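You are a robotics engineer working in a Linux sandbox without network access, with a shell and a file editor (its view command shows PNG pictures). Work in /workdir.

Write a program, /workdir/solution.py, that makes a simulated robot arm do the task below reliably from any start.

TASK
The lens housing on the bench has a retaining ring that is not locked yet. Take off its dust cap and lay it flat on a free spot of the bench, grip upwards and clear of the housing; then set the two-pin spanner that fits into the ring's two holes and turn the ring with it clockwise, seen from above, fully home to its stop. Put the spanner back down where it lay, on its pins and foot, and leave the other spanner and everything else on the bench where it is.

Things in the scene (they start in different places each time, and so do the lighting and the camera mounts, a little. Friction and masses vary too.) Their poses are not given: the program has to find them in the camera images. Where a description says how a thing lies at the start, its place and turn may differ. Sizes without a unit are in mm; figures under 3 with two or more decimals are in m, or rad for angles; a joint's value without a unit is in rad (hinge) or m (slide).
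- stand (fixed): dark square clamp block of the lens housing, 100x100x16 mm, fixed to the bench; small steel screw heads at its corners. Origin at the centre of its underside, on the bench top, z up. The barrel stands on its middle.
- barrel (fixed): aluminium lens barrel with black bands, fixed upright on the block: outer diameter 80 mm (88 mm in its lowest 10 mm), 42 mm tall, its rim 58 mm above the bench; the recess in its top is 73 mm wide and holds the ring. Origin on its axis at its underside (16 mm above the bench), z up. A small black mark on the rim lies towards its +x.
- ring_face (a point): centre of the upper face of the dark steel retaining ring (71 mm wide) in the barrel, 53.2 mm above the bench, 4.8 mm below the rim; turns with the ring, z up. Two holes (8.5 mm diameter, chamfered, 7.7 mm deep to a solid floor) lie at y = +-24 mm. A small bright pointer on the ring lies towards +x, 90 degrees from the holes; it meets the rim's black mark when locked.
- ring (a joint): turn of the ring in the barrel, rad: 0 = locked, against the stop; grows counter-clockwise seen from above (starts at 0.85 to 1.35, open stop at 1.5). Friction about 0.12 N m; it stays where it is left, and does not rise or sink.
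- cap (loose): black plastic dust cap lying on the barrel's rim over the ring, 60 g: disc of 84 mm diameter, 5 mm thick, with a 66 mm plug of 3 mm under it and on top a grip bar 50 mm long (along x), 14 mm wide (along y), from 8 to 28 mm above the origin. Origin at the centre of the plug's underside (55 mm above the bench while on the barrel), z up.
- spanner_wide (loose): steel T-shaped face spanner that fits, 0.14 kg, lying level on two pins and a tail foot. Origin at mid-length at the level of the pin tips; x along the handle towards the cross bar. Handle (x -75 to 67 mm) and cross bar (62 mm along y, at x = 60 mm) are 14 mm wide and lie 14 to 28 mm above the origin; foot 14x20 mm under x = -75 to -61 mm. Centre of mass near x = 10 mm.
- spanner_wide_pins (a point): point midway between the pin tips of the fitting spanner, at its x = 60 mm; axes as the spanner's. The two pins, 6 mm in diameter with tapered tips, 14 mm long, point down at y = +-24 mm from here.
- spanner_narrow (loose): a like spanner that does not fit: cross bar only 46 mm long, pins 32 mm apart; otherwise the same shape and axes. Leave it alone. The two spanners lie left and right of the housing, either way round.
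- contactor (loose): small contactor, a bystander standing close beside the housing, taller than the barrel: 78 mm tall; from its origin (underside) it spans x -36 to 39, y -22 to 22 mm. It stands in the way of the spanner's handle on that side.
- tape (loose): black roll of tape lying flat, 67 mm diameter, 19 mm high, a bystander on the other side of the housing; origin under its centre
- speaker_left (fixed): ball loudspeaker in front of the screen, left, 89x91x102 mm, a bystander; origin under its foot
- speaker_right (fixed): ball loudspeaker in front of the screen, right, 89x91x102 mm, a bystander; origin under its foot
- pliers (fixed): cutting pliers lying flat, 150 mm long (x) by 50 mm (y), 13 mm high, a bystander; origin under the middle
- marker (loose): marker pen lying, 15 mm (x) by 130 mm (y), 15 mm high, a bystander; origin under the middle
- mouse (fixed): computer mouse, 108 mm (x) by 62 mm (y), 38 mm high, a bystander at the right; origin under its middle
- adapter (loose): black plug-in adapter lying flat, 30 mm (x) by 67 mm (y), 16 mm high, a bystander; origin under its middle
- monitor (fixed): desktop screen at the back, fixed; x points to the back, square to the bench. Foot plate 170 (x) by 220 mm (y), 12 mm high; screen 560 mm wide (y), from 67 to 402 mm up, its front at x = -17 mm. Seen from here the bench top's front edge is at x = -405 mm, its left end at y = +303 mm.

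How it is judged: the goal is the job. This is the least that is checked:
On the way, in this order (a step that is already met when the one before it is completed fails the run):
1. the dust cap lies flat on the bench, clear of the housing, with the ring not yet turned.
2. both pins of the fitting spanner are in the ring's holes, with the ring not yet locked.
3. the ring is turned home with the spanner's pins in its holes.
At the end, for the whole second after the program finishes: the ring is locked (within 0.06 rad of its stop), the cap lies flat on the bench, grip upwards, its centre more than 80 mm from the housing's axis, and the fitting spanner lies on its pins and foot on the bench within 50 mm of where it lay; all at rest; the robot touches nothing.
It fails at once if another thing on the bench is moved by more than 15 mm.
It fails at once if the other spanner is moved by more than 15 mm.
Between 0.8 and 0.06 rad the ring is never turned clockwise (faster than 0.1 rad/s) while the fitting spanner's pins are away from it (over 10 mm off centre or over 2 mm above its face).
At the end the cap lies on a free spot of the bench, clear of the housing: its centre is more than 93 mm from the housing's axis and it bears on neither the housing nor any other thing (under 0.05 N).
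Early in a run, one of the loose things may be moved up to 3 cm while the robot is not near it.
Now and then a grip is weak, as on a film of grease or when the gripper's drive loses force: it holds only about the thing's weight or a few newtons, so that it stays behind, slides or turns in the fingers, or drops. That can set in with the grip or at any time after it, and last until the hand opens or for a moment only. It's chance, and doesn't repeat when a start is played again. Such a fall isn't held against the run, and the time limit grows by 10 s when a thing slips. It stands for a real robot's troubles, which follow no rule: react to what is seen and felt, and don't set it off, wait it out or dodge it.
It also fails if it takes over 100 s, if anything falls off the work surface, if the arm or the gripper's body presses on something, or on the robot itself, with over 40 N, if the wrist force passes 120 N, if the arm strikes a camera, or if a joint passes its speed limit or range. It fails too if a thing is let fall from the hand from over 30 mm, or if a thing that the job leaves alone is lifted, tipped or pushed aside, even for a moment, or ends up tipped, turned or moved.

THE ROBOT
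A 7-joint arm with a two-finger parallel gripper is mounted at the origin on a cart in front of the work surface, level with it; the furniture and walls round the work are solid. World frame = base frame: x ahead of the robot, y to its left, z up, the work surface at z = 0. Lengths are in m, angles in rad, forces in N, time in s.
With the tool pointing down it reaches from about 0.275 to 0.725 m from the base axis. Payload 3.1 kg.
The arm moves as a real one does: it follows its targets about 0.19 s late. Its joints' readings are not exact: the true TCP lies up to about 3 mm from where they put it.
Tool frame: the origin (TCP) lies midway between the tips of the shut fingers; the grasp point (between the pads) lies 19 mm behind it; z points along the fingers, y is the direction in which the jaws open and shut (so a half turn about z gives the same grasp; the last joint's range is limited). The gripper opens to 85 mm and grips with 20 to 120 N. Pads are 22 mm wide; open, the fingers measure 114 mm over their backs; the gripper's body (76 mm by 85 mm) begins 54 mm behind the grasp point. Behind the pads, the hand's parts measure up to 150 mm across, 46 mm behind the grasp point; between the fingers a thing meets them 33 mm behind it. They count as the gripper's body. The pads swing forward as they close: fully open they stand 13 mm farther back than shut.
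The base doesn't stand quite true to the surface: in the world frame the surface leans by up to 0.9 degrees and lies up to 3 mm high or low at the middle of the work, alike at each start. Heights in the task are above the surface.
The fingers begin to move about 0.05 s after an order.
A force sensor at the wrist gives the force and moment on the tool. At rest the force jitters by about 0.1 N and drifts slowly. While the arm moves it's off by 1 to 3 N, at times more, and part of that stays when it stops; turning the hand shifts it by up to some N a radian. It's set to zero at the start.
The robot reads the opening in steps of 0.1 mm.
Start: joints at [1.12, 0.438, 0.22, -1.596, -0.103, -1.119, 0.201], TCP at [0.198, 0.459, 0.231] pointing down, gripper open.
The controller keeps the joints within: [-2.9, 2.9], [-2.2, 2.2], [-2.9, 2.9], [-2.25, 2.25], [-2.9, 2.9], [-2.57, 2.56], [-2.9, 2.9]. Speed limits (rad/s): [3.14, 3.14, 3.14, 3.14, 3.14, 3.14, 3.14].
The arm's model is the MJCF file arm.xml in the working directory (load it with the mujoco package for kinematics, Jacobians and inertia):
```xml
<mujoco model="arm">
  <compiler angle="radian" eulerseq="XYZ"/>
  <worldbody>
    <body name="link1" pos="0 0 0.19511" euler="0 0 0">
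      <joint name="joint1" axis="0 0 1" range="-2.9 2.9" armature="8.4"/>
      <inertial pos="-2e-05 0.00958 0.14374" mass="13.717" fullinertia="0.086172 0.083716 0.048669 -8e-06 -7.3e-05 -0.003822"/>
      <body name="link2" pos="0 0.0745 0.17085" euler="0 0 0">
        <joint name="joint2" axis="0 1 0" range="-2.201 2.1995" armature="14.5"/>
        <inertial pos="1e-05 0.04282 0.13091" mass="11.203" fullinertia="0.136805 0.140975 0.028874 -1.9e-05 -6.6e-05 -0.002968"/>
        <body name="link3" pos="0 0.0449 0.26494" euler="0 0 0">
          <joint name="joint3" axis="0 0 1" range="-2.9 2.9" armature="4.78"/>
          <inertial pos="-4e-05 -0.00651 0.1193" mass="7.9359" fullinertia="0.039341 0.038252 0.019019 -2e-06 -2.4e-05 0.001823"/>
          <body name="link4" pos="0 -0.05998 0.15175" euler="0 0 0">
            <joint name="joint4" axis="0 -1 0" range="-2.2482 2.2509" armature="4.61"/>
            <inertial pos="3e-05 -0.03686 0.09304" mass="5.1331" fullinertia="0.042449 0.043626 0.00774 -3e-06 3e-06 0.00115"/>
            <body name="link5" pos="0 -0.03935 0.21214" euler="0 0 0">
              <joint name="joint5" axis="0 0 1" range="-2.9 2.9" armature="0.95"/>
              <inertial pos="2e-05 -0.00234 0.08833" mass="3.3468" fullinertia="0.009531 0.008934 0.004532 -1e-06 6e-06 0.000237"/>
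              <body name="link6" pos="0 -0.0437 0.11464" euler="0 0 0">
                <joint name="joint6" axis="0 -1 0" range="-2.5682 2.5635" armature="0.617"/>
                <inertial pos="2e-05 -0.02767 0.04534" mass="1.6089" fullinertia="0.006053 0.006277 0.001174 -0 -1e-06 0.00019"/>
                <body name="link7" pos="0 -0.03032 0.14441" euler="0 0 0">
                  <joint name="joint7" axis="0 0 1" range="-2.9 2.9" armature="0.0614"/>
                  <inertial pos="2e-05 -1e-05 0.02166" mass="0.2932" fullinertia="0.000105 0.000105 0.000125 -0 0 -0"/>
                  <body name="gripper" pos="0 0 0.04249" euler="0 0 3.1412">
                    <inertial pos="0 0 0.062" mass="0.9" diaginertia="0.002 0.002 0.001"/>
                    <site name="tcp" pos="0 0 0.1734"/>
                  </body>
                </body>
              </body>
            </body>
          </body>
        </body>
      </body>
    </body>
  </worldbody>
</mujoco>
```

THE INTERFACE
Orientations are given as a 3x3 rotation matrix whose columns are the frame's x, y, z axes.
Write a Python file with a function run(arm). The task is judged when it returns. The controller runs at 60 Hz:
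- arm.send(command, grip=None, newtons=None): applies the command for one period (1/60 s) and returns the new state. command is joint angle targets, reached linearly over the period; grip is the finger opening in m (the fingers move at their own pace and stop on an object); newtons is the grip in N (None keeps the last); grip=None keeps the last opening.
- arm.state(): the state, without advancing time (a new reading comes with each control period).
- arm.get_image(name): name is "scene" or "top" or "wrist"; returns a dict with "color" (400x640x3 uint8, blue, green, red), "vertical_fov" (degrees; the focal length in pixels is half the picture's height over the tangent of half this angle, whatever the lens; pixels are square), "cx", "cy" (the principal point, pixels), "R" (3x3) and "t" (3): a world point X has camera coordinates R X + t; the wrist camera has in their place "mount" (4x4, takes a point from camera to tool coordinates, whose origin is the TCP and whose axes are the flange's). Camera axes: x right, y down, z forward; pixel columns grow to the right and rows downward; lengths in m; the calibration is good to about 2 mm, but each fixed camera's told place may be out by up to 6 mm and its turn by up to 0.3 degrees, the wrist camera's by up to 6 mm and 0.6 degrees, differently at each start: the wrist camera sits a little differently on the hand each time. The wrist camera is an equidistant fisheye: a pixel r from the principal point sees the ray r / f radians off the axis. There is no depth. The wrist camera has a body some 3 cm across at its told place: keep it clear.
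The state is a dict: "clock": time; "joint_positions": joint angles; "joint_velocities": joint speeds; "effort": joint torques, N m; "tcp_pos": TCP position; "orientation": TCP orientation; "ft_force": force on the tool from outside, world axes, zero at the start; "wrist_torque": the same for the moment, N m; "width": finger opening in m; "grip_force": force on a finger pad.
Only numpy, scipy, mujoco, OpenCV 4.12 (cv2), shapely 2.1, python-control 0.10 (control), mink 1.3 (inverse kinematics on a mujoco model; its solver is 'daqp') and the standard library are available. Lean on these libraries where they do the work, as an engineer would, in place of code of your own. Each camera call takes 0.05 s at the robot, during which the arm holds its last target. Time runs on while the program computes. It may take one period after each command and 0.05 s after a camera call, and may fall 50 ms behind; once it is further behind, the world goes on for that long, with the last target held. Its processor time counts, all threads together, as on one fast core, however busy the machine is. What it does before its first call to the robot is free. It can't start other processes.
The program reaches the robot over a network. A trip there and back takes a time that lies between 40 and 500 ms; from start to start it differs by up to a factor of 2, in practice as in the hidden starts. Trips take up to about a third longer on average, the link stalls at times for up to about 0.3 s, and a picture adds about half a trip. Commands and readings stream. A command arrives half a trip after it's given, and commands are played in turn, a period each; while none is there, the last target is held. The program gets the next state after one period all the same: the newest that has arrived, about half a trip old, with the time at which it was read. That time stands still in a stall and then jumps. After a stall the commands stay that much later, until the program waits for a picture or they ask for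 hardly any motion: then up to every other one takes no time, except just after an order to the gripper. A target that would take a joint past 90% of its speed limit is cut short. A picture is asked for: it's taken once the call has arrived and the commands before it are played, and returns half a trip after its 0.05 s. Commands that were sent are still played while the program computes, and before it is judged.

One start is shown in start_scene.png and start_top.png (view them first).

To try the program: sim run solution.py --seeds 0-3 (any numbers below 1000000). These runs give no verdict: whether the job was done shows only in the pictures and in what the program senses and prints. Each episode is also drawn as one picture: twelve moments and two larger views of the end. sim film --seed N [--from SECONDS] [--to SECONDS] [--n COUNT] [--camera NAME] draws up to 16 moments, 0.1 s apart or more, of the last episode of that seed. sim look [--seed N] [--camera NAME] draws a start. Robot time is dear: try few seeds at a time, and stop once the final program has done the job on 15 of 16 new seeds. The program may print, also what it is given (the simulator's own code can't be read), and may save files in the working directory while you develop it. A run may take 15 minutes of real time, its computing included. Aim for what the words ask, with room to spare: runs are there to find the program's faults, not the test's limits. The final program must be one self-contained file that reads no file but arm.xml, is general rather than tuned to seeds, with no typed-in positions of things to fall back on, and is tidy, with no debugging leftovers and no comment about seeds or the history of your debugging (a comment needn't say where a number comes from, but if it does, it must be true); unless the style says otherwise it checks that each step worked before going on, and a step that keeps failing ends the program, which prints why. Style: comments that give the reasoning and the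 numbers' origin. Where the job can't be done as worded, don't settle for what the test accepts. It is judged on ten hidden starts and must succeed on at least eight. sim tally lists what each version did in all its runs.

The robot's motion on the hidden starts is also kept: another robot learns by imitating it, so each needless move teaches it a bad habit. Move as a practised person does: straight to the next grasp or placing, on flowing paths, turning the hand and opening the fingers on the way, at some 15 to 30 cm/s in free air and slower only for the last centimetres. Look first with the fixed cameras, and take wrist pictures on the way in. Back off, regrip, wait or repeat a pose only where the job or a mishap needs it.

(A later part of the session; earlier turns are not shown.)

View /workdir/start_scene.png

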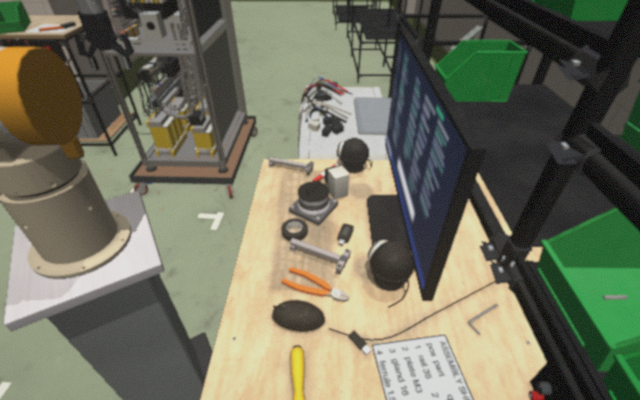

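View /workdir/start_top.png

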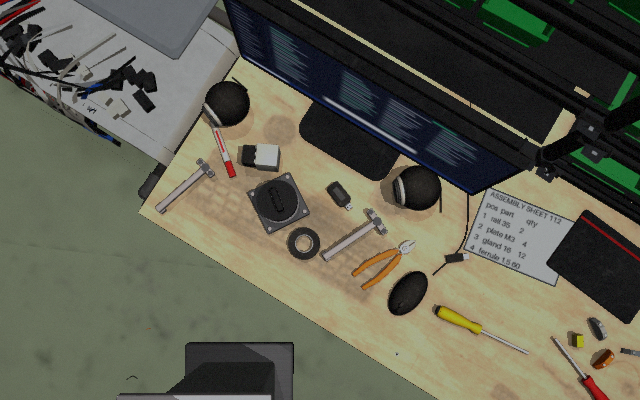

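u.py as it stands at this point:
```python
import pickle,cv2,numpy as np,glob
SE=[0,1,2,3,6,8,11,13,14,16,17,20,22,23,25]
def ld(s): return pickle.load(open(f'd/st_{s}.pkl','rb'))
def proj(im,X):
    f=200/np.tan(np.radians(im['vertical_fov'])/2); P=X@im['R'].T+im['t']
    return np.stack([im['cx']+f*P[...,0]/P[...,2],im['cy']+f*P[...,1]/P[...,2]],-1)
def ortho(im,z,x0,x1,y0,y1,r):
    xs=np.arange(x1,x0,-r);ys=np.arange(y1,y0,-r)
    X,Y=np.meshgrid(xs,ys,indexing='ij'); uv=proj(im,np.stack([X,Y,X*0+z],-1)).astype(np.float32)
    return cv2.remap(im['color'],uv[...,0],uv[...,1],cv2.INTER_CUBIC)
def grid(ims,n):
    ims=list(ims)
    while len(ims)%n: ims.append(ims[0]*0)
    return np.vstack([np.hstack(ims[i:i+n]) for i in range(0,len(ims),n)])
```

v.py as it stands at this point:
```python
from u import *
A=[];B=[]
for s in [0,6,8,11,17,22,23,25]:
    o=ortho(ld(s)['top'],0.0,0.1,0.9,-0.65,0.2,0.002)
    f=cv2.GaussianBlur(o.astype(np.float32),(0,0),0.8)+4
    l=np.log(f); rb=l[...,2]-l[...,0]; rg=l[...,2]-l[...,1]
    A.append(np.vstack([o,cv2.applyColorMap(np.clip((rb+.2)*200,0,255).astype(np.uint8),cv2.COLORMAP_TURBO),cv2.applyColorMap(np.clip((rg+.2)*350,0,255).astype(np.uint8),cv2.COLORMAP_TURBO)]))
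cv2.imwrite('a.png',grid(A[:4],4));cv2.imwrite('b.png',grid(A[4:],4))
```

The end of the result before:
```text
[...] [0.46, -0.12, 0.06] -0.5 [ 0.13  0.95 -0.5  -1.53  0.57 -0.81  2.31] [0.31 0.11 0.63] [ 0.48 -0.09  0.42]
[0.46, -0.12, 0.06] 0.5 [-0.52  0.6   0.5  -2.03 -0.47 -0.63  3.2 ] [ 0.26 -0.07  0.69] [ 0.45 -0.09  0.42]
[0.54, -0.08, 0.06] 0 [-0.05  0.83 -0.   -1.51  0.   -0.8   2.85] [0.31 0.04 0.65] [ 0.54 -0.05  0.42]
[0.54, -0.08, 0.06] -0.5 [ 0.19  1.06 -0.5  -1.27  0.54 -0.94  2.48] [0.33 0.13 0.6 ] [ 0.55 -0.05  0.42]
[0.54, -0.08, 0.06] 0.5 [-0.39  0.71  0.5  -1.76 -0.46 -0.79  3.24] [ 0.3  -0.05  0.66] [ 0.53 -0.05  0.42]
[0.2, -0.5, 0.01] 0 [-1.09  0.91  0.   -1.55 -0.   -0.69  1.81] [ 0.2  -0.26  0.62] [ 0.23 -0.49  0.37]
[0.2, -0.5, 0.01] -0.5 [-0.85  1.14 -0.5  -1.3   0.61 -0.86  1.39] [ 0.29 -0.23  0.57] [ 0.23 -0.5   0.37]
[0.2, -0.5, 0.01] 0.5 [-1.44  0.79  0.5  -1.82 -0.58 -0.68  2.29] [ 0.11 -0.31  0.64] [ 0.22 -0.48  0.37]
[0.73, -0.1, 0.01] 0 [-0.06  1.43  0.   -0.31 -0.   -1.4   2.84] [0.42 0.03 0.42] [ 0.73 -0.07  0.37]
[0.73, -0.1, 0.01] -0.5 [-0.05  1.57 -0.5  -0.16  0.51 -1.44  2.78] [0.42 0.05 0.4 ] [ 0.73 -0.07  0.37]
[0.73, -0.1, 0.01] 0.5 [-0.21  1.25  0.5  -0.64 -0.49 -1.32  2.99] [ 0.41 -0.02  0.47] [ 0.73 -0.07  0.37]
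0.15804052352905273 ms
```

```bash
cd /workdir; cat > e1_.py <<'E'
def run(arm):
    b=Bot(arm); b.pic(tag='start'); H=np.array([.4645,-.124])
    def at(yaw,z,back): return [*(H-back*np.array([np.cos(yaw),np.sin(yaw)])),z,yaw]
    b.go(at(.2,.2,.03),3); b.pic(tag='moving'); b.hold(.5); b.pic(tag='a')
    for yaw,z,back in ((.2,.125,0),(1.5,.13,.02),(-1.3,.13,.02),(-2.5,.16,.02)):
        b.go(at(yaw,z,back),1.2 if yaw>0 else 2); b.hold(.5); b.pic()
    b.go([.385,-.345,.13,-1.15],2); b.hold(.5); b.pic()
    b.go([.385,-.345,.06,-1.15],1); b.hold(.5); b.pic()
    b.hold(1,grip=.04);b.pic();b.hold(1,grip=.014);b.pic();b.hold(.5,grip=0);b.pic();b.pic('top')
    pickle.dump((b.log,b.pics),open('d/e1.pkl','wb'))
E
cat core.py e1_.py > e1.py; sim run e1.py --seeds 1; cat > v.py <<'E'
from u import *
log,pics=pickle.load(open('d/e1.pkl','rb'))
cv2.imwrite('a.png',grid([p[1]['color'] for p in pics[1:]],3))
for p in pics: print(p[0],p[4],p[2]['clock'],np.round((p[2]['tcp_pos']-p[3][:3])*1e3,2),np.round(p[2]['ft_force'],2),np.round(p[2]['wrist_torque'],3),p[2]['width'])
E
python v.py
```

View /workdir/a.png

```text
seed 1: ran (23.85 s)
  peaks (forces smoothed over 0.04 s; joint_speed as a share of its limit): {'wrist_N': 1.12, 'joint_speed': 0.83}
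seed 1 drawn, picture: /workdir/pics/film_16_1.png
1 run
start 0.0 0.225 [ 0.15 -0.03  0.06] [ 0.21 -0.14 -0.19] [-0.013 -0.013 -0.001] 0.085428
moving 3.2167 3.5333 [-0.37  1.37  0.17] [-1.98  0.05 -0.23] [-0.018  0.005 -0.005] 0.085428
a 4.0417 4.35 [-0.01  0.02 -0.  ] [-1.77  0.26 -0.16] [-0.014 -0.005  0.007] 0.085428
 6.0583 6.375 [-0.09 -0.13  0.09] [-2.18 -0.05  0.06] [-0.006  0.003 -0.005] 0.085428
 8.0667 8.3833 [ 0.08  0.19 -0.32] [0.63 0.56 0.27] [-0.009 -0.012 -0.002] 0.085428
 10.8917 11.2 [-0.09 -0.11 -0.  ] [-2.79  2.12 -0.07] [ 0.006  0.005 -0.053] 0.085428
 13.7167 14.0583 [-0.11 -0.17 -0.08] [-1.14  3.94 -0.4 ] [ 0.012 -0.011 -0.072] 0.085428
 16.5417 16.8333 [0.12 0.03 0.19] [-3.08  1.95 -0.01] [-0.004  0.004 -0.05 ] 0.085428
 18.3 18.65 [ 0.17 -0.04  0.15] [-3.02  1.76  0.19] [-0.006  0.011 -0.045] 0.085428
 19.625 20.0 [ 0.07  0.03 -0.02] [-2.94  1.61  0.13] [-0.01   0.015 -0.036] 0.039942
 20.9917 21.325 [ 0.07  0.04 -0.02] [-2.89  1.5   0.16] [-0.004  0.007 -0.044] 0.013986
 21.8417 22.1583 [ 0.08  0.04 -0.01] [-2.89  1.5   0.18] [-0.015  0.01  -0.042] 0.0
 22.1583 22.4583 [ 0.09  0.04 -0.01] [-2.88  1.41  0.19] [-0.006  0.013 -0.041] 0.0
```

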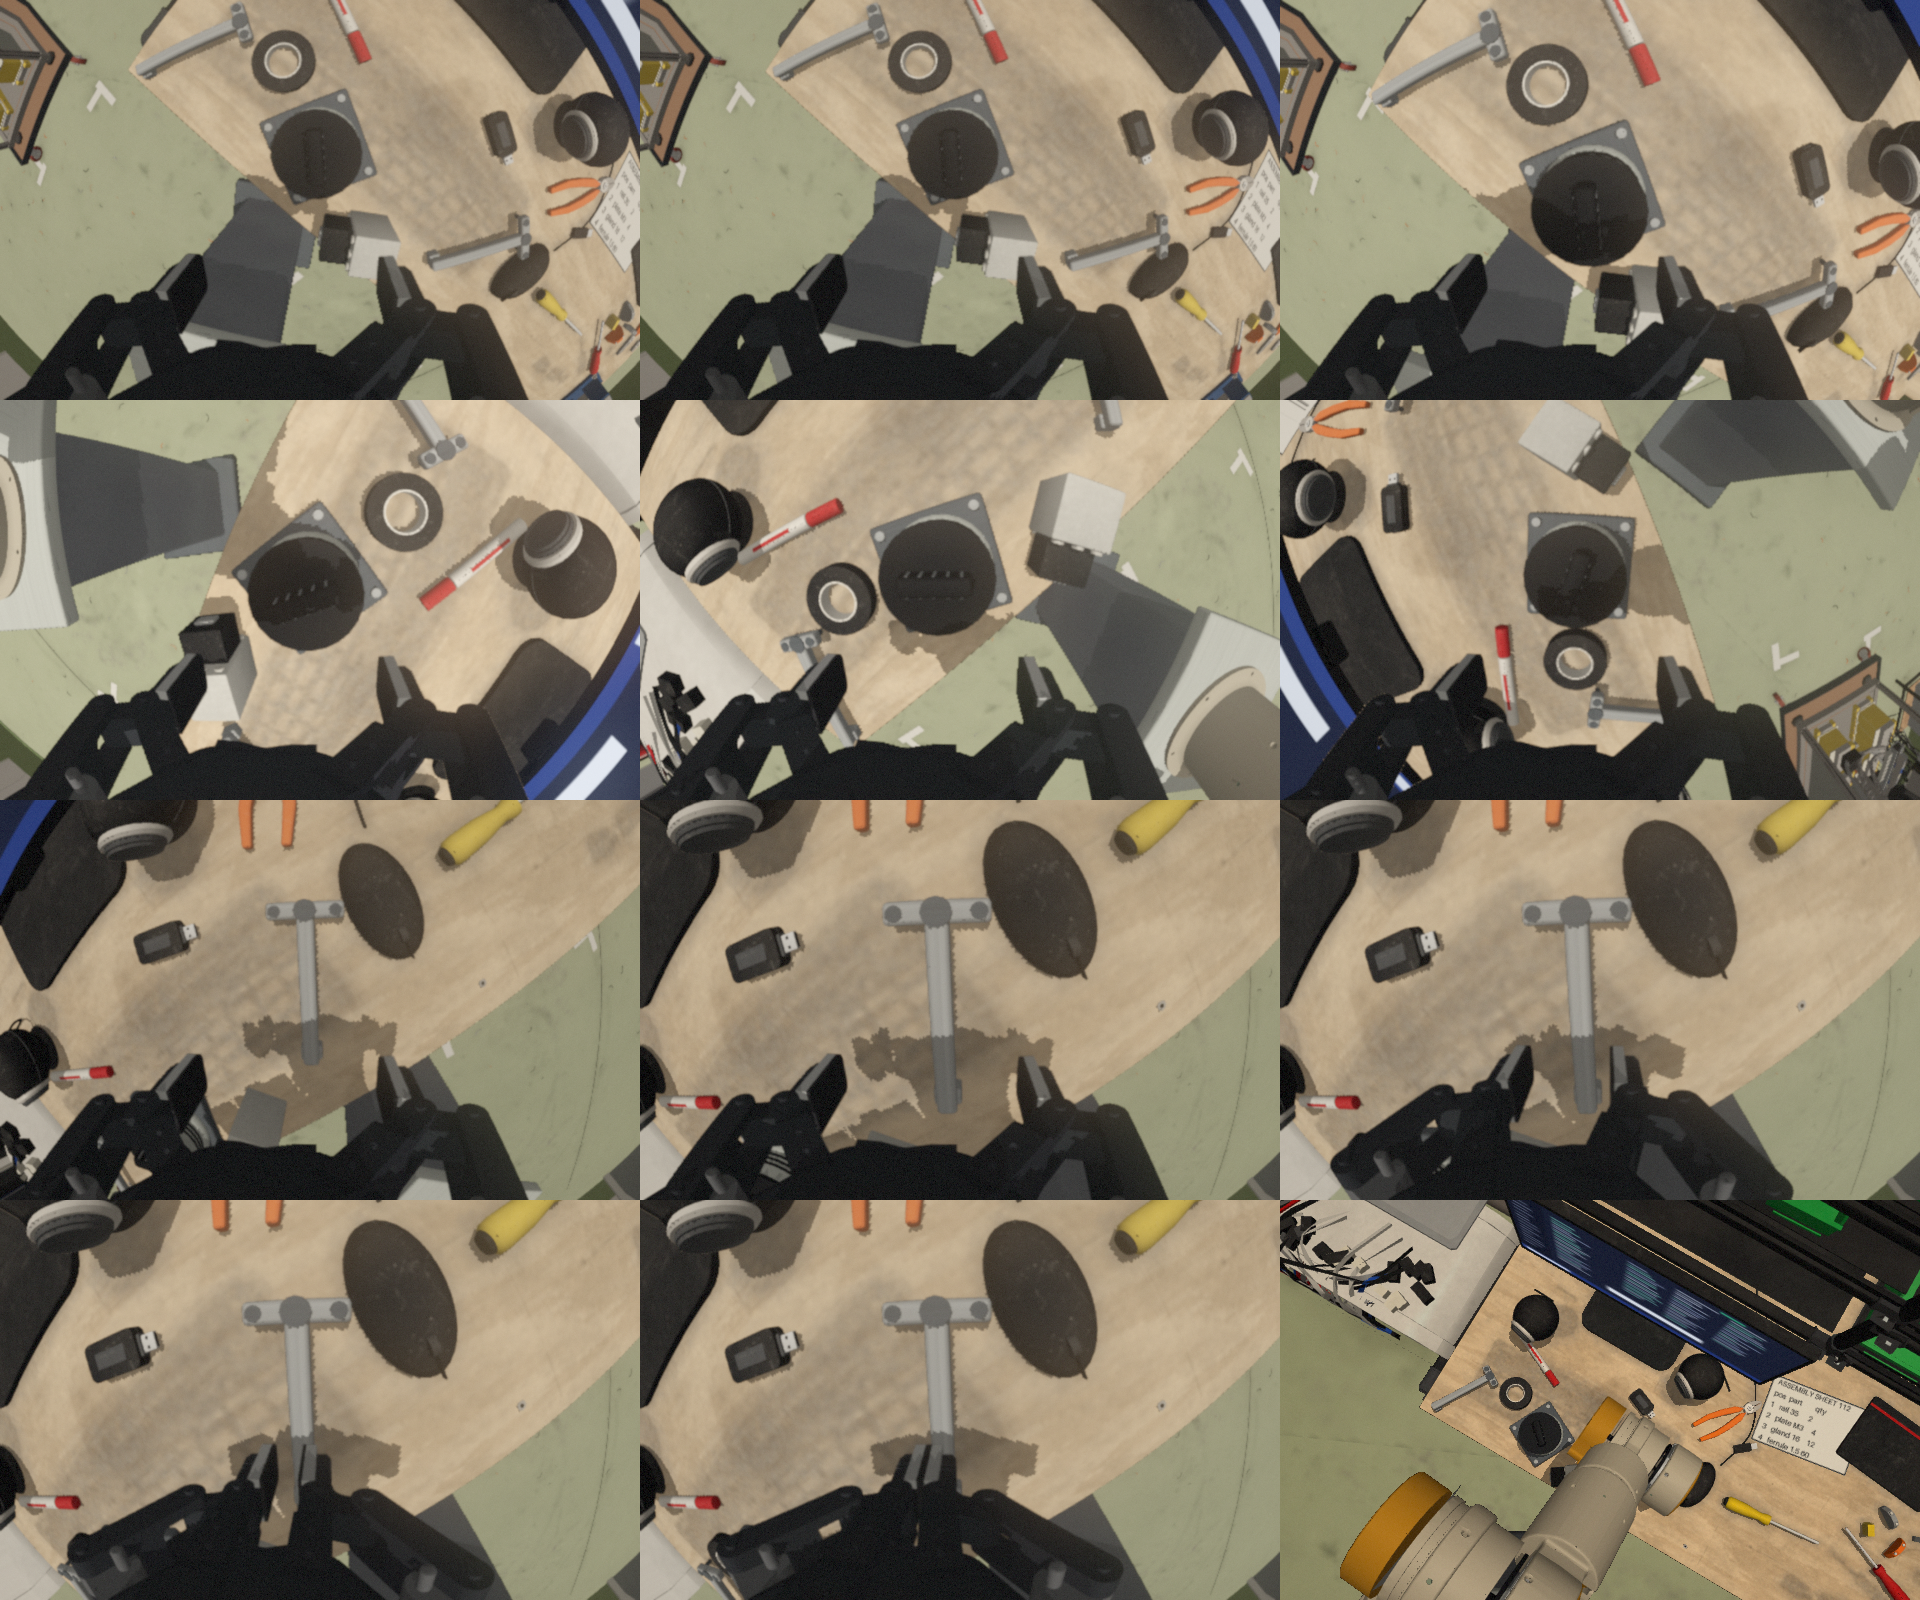

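```bash
cd /workdir; cat > v.py <<'E'
from u import *
log,pics=pickle.load(open('d/e1.pkl','rb'))
def z(i,x,y,r=80,g=1): 
    a=pics[i][1]['color'][y-r:y+r,x-r:x+r]; a=(255*(a/255.)**g).astype(np.uint8)
    return cv2.resize(a,(640,640),interpolation=cv2.INTER_CUBIC)
cv2.imwrite('a.png',grid([z(2,315,150,g=.6),z(3,310,200,g=.6),z(5,300,170,g=.6),z(8,300,130,60),z(8,200,300,60,.6),z(8,400,300,60,.6)],3))
A=[]
for s in SE:
    d=ld(s)['top']; o=ortho(d,0.083,0.38,0.6,-0.25,0.0,0.0007); A.append((255*(o/255.)**.55).astype(np.uint8))
cv2.imwrite('b.png',grid(A,5))
E
python v.py
```

View /workdir/a.png

View /workdir/b.png

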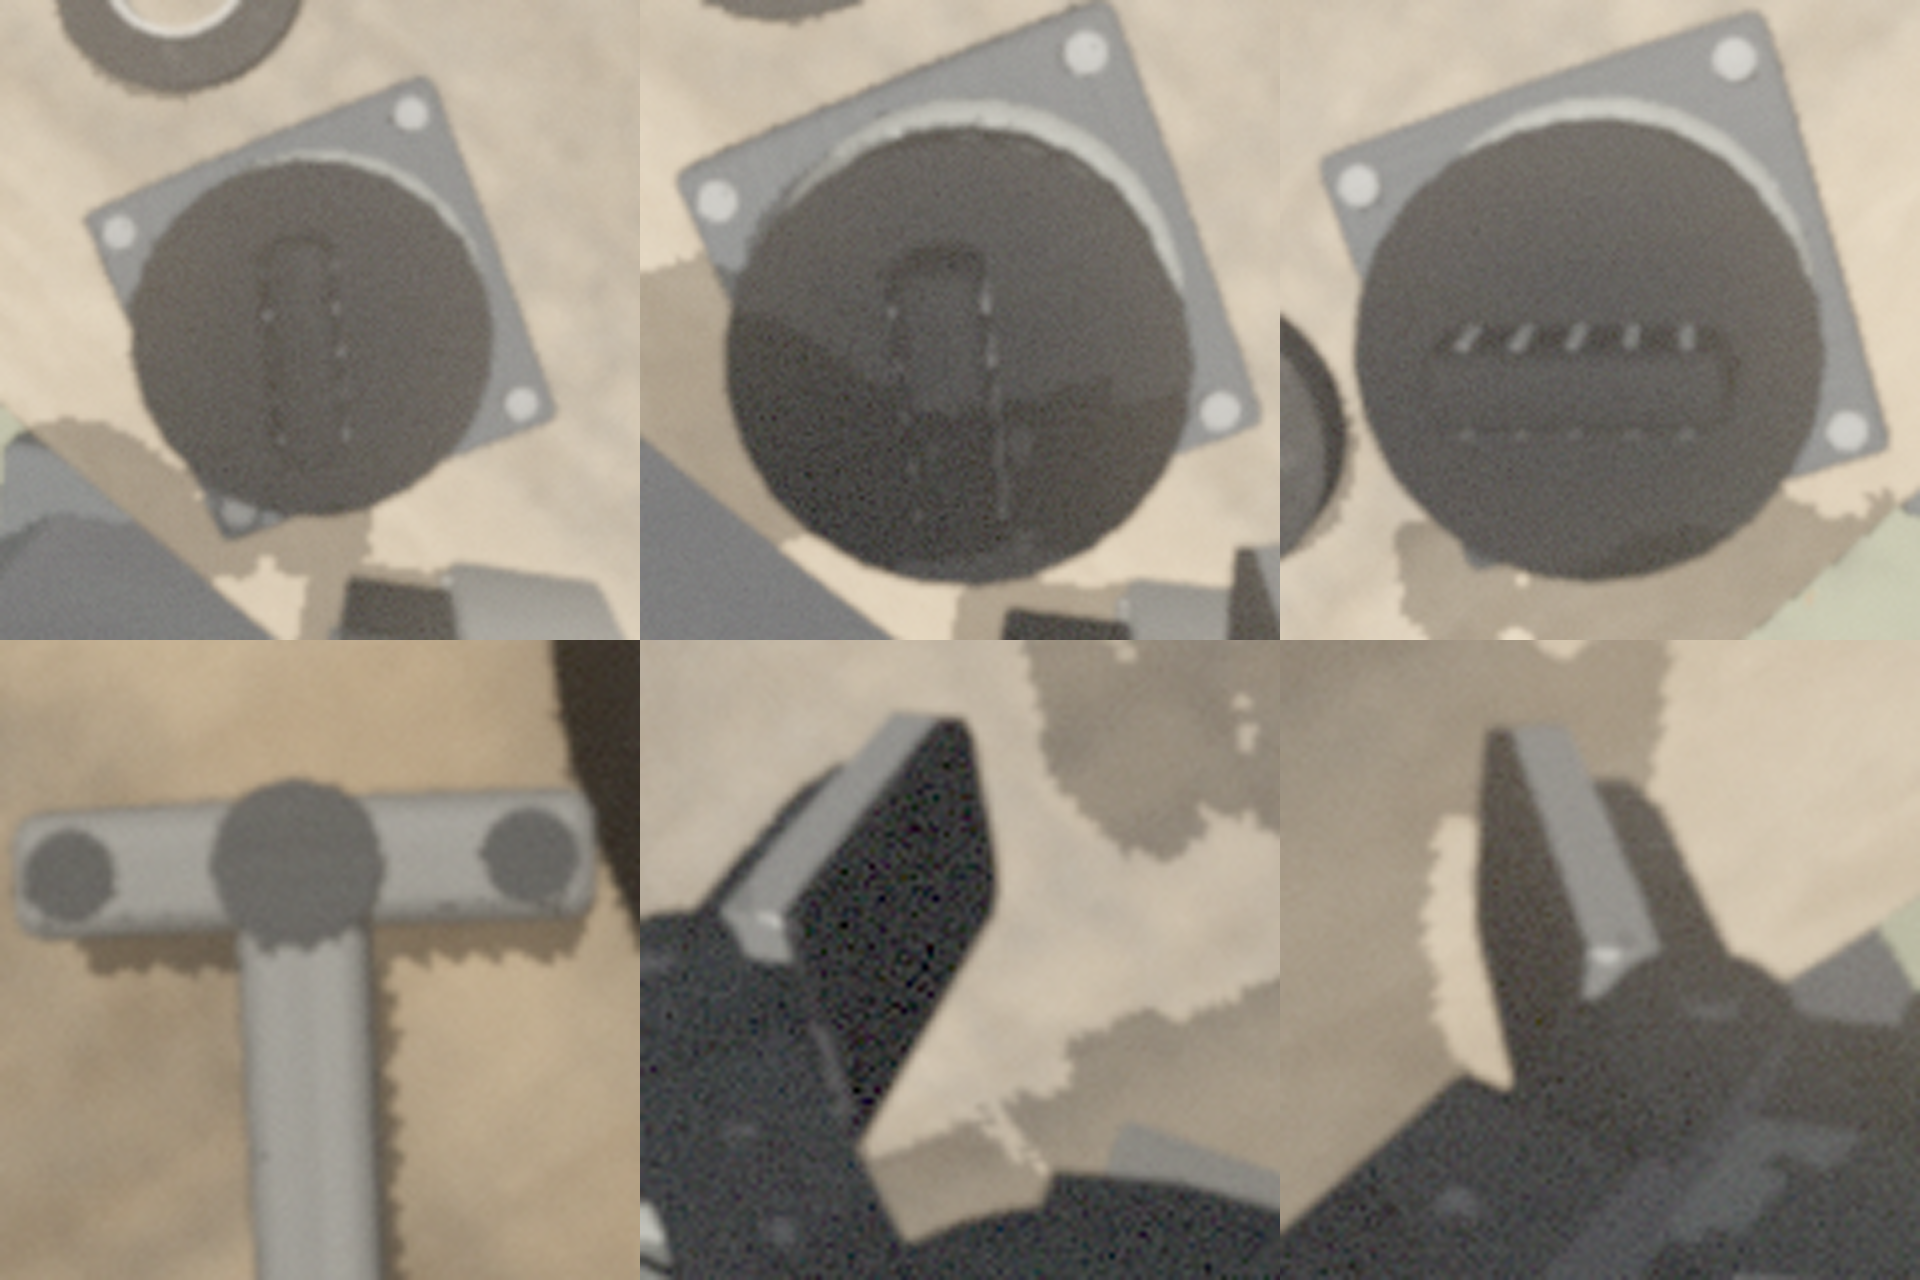

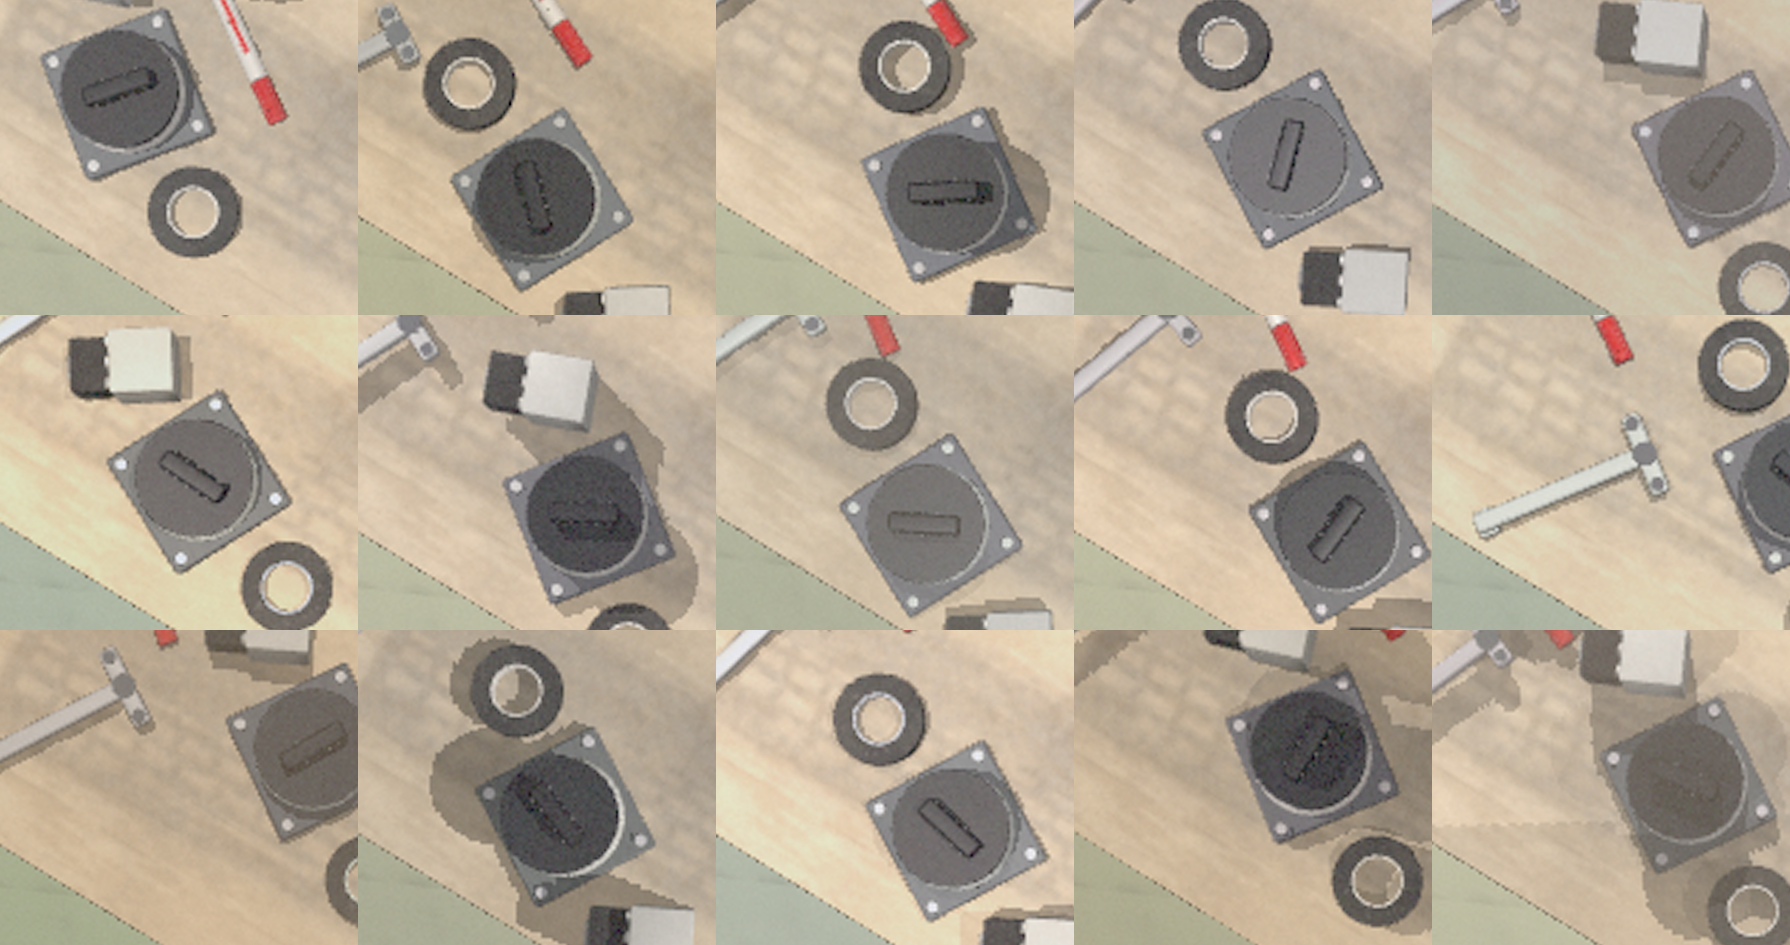

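```bash
cd /workdir; cat > w.py <<'E'
from u import *
from scipy.spatial.transform import Rotation as Ro
from scipy.optimize import least_squares
from scipy.ndimage import map_coordinates
def T(R,t):
    M=np.eye(4);M[:3,:3]=R;M[:3,3]=t;return M
def mnt(im,d): return T(Ro.from_rotvec(d[3:6]).as_matrix()@im['mount'][:3,:3],im['mount'][:3,3]+d[:3])
def fish(im,P):
    f=200/np.tan(np.radians(im['vertical_fov'])/2); r=np.hypot(P[...,0],P[...,1])+1e-12; k=f*np.arctan2(r,P[...,2])/r
    return np.stack([im['cx']+k*P[...,0],im['cy']+k*P[...,1]],-1)
def wp(pic,X,d=np.zeros(6)):
    M=np.linalg.inv(T(pic[2]['orientation'],pic[2]['tcp_pos'])@mnt(pic[1],d)); return fish(pic[1],X@M[:3,:3].T+M[:3,3])
def blob(img,uv,r,sg):
    g=sg*cv2.GaussianBlur(img.astype(np.float32).mean(2),(0,0),r*.7)-sg*cv2.GaussianBlur(img.astype(np.float32).mean(2),(0,0),r*1.3)
    x,y=np.int32(uv); w=g[y-9:y+10,x-9:x+10]; j,i=np.unravel_index(w.argmax(),w.shape); c=np.array([x-9+i,y-9+j],float)
    G=img.astype(np.float32).mean(2); a=np.linspace(0,6.283,32,endpoint=False); n=np.c_[np.cos(a),np.sin(a)]; s=np.arange(r*.4,r*1.35,.1)
    for _ in range(3):
        P=c+n[:,None]*s[:,None]; v=map_coordinates(G,[P[...,1],P[...,0]],order=3); e=s[(-sg*np.gradient(v,axis=1)).argmax(1)]
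        sol=least_squares(lambda p:n@p[:2]+p[2]-e,[0,0,r],loss='soft_l1',f_scale=.2).x; c=c+sol[:2]
    return c,sol[2],w.max()
E
cat > v.py <<'E'
from w import *
log,pics=pickle.load(open('d/e1.pkl','rb'))
def screws(p): return np.array([[1,1,0],[1,-1,0],[-1,-1,0],[-1,1,0]])*p[4]@Ro.from_euler('ZYX',[p[3],p[5],p[6]]).as_matrix().T+p[:3]
p0=np.array([.4645,-.124,.017,.58,.04,0,0]); obs=[]
for i in (2,3,4,5,6):
    for k,uv in enumerate(wp(pics[i],screws(p0))):
        c,r,s=blob(pics[i][1]['color'],uv,5 if i!=2 else 4.2,1); print(i,k,uv.round(1),c.round(1),round(r,1),round(s,1))
        if s>9: obs.append((i,k,c))
def res(x): return np.r_[np.concatenate([wp(pics[i],screws(x[6:])[k],x[:6])-c for i,k,c in obs]),x[:3]/.003*.2,x[3:6]/.005*.2]
r=least_squares(res,np.r_[np.zeros(6),p0],loss='soft_l1',f_scale=.3,x_scale=1e-3); print(np.round(r.x*1e3,1),r.fun.round(2)); print(np.sqrt(np.diag(np.linalg.inv(r.jac.T@r.jac))).round(4)*200)
d=r.x[:6]
def heads(p): return np.array([[0,-.024,0],[0,0,0],[0,.024,0]])@Ro.from_euler('Z',p[3]).as_matrix().T+p[:3]
o=[]
for i,pts,rr in ((7,[(336,110),(304,910-800),(272,111)],(6.3,11,6.3)),(8,[(339,110),(296,112),(253,114)],(8.5,15,8.5))):
    for k in range(3):
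        c,r_,s=blob(pics[i][1]['color'],pts[k],rr[k],-1); o.append((i,k,c)); print(c,r_)
r=least_squares(lambda x:np.concatenate([wp(pics[i],heads(x)[k],d)-c for i,k,c in o]),[.4,-.4,.028,-1.15]); print(r.x,r.fun.round(2))
E
python v.py
```

```text
2 0 [264.4 128.5] [264.3 127.6] 4.0 15.3
2 1 [334.9  99.4] [337.2  97.9] 4.0 17.6
2 2 [362.1 169.4] [364.9 170.5] 4.0 16.3
2 3 [293.8 195.7] [284.1 197. ] 3.6 6.8
3 0 [248.3 170.6] [248.8 169.8] 5.0 18.2
3 1 [336.9 134.2] [341.1 132.6] 5.3 21.7
3 2 [370.1 220.5] [374.5 222.4] 4.8 19.8
3 3 [286.5 250.9] [276.5 260.7] 5.5 30.5
4 0 [318.7 105. ] [317.8 114.5] 5.2 19.8
4 1 [375.8 180.9] [380.1 172.6] 5.5 12.0
4 2 [302.6 233.4] [296.6 221.3] 4.4 2.1
4 3 [244.8 163.9] [241.7 174.2] 5.0 7.9
5 0 [282.  226.9] [275.3 235.1] 4.8 11.8
5 1 [250.2 142.3] [239.1 136. ] 5.0 18.6
5 2 [341.2 111.8] [333.1 104.3] 5.3 20.9
5 3 [368.3 201.1] [361.4 197.4] 5.0 19.7
6 0 [350.9 208.1] [351.1 213.9] 4.8 14.1
6 1 [269.2 203.2] [276.8 203.2] 4.0 -0.6
6 2 [271.1 120.7] [281.7 125.2] 2.9 11.5
6 3 [357.8 125.5] [358.6 135.1] 4.9 11.0
[-2.430e+01  5.100e+00  2.000e-01  2.260e+01  7.110e+01  1.510e+01
  4.680e+02 -1.240e+02  5.560e+01  5.927e+02  3.580e+01  1.624e+02
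  7.220e+01] [ 7.300e-01  6.000e-02 -2.370e+00  1.800e-01  1.100e-01 -2.890e+00
 -5.070e+00 -3.100e-01 -5.640e+00 -2.940e+00 -9.000e-02  7.200e-01
  5.880e+00 -6.000e-02  2.240e+00 -1.377e+01  4.000e-02  5.950e+00
 -5.000e-02 -5.240e+00  4.800e+00  4.250e+00  5.100e-01  1.490e+00
  4.650e+00  7.000e+00 -9.600e-01 -1.000e-02 -1.721e+01  7.000e-02
 -3.290e+00 -6.380e+00 -1.620e+00  3.400e-01  1.000e-02  9.000e-01
  2.840e+00  6.000e-01]
[ 2.28  1.7   3.    5.98  6.58 13.54  0.14  0.28  4.36 14.1   0.6  14.28
 18.8 ]
[335.62028891 117.04535885] 6.829715848333793
[303.95007748 109.70330087] 11.372441793741663
[273.25022599 111.28591665] 5.999976953050166
[340.68438111 121.26271364] 8.669347558827129
[295.33303702 111.57328114] 16.12874524770224
[252.44397099 113.75545349] 8.507878838021359
[ 0.41163179 -0.398649    0.03379905 -1.26885879] [ 1.52  2.79  1.96  6.98  1.95  2.82 -2.19 -4.82 -0.97  0.56 -0.73 -4.73]
```

```bash
cd /workdir; cat > v.py <<'E'
from w import *
log,pics=pickle.load(open('d/e1.pkl','rb'))
def screws(p): return np.array([[1,1,0],[1,-1,0],[-1,-1,0],[-1,1,0]])*p[4]@Ro.from_euler('ZYX',[p[3],p[5],p[6]]).as_matrix().T+p[:3]
p0=np.array([.4645,-.124,.017,.58,.04,0,0]); obs=[]
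for i,k,uv in [(2,0,(264,128)),(2,1,(337,98)),(2,2,(365,170)),(3,0,(249,170)),(3,1,(341,133)),(3,2,(374,222)),(4,0,(318,114)),(4,1,(378,192)),(4,3,(242,174)),(5,1,(239,136)),(5,2,(333,104)),(5,3,(361,197)),(6,2,(253,122)),(6,3,(346,124))]:
        c,r,s=blob(pics[i][1]['color'],uv,5 if i!=2 else 4.2,1); print(i,k,uv,c.round(1),round(r,1),round(s,1))
        obs.append((i,k,c))
def res(x): return np.r_[np.concatenate([wp(pics[i],screws(x[6:])[k],x[:6])-c for i,k,c in obs]),x[:3]/.003*.2,x[3:6]/.005*.2]
r=least_squares(res,np.r_[np.zeros(6),p0],loss='soft_l1',f_scale=.3,x_scale=1e-3); print(np.round(r.x*1e3,1),r.fun.round(2)); print(np.sqrt(np.diag(np.linalg.inv(r.jac.T@r.jac))).round(4)*200)
E
python v.py
```

```text
2 0 (264, 128) [264.3 127.6] 4.0 15.3
2 1 (337, 98) [337.2  97.9] 4.0 17.6
2 2 (365, 170) [364.9 170.5] 4.0 16.3
3 0 (249, 170) [248.8 169.8] 5.0 18.2
3 1 (341, 133) [341.1 132.6] 5.3 21.7
3 2 (374, 222) [374.5 222.4] 4.8 19.8
4 0 (318, 114) [317.8 114.5] 5.2 23.7
4 1 (378, 192) [375.9 192.5] 4.9 19.6
4 3 (242, 174) [234.4 182.2] 4.1 18.0
5 1 (239, 136) [239.1 136. ] 5.0 19.4
5 2 (333, 104) [333.1 104.3] 5.3 20.9
5 3 (361, 197) [361.4 197.4] 5.0 19.7
6 2 (253, 122) [255.5 121.7] 4.5 15.3
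6 3 (346, 124) [344.8 126.4] 4.6 19.9
[   4.6    5.3    0.    -4.5   -6.4   10.7  468.5 -131.    17.5  564.3
   41.5   18.7    2.4] [-0.14  0.05  0.04  0.06  0.22  0.11 -0.11  0.28 -0.31  0.18 -0.09  0.04
  0.16  0.03  0.06 -0.17  7.07 -7.22  0.15 -0.26  0.01 -0.2   0.11  0.17
 -0.58  0.   -0.18  0.05  0.31  0.35  0.   -0.18 -0.25  0.43]
[1.12 1.04 3.   2.66 2.88 7.   0.08 0.1  3.38 7.18 0.26 7.58 7.94]
```

```bash
cd /workdir; cat > v.py <<'E'
from w import *
log,pics=pickle.load(open('d/e1.pkl','rb'))
d=np.array([4.6,5.3,0,-4.5,-6.4,10.7])*1e-3
def heads(p): return np.array([[0,-.024,0],[0,0,0],[0,.024,0]])@Ro.from_euler('Z',p[3]).as_matrix().T+p[:3]
o=[(7,1,(303.95,109.7)),(7,2,(273.25,111.29)),(8,1,(295.33,111.57)),(8,2,(252.44,113.76))]
r=least_squares(lambda x:np.concatenate([wp(pics[i],heads(x)[k],d)-c for i,k,c in o]),[.4,-.4,.028,-1.15]); print(r.x,r.fun.round(2))
A=[]
for i in (0,8,9,10):
    im=pics[i][1]; w=pics[i][2]['width']; zt={0:-.013,8:-.013,9:-.0025,10:-.0003}[i]
    M=np.linalg.inv(mnt(im,d)); a=cv2.resize(im['color'][230:380,160:460],None,fx=3,fy=3,interpolation=cv2.INTER_CUBIC); a=(255*(a/255.)**.6).astype(np.uint8)
    for s in (1,-1):
        P=np.array([[.011,s*(w/2+.007),zt-.037],[.011,s*(w/2+.007),zt],[.011,s*w/2,zt],[-.011,s*w/2,zt],[-.011,s*w/2,zt-.037]])
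        uv=(fish(im,P@M[:3,:3].T+M[:3,3])-[160,230]+.5)*3-.5
        cv2.polylines(a,[np.int32(uv*16)],False,(0,0,255),1,cv2.LINE_AA,4)
    A.append(a)
cv2.imwrite('a.png',grid(A,2))
a=pics[3][1]['color'].copy()
t=np.linspace(0,6.28,40); 
for uv in wp(pics[3],np.c_[.4685+.042*np.cos(t),-.131+.042*np.sin(t),t*0+.063],d): a[int(uv[1]+.5),int(uv[0]+.5)]=(0,0,255)
cv2.imwrite('b.png',cv2.resize(a[120:280,230:390],None,fx=4,fy=4))
E
python v.py
```

View /workdir/a.png

View /workdir/b.png

```text
[ 0.41344568 -0.41518509  0.03184748 -1.13704682] [ 0.02 -0.24 -0.09 -0.42 -0.02  0.17  0.07  0.3 ]
```

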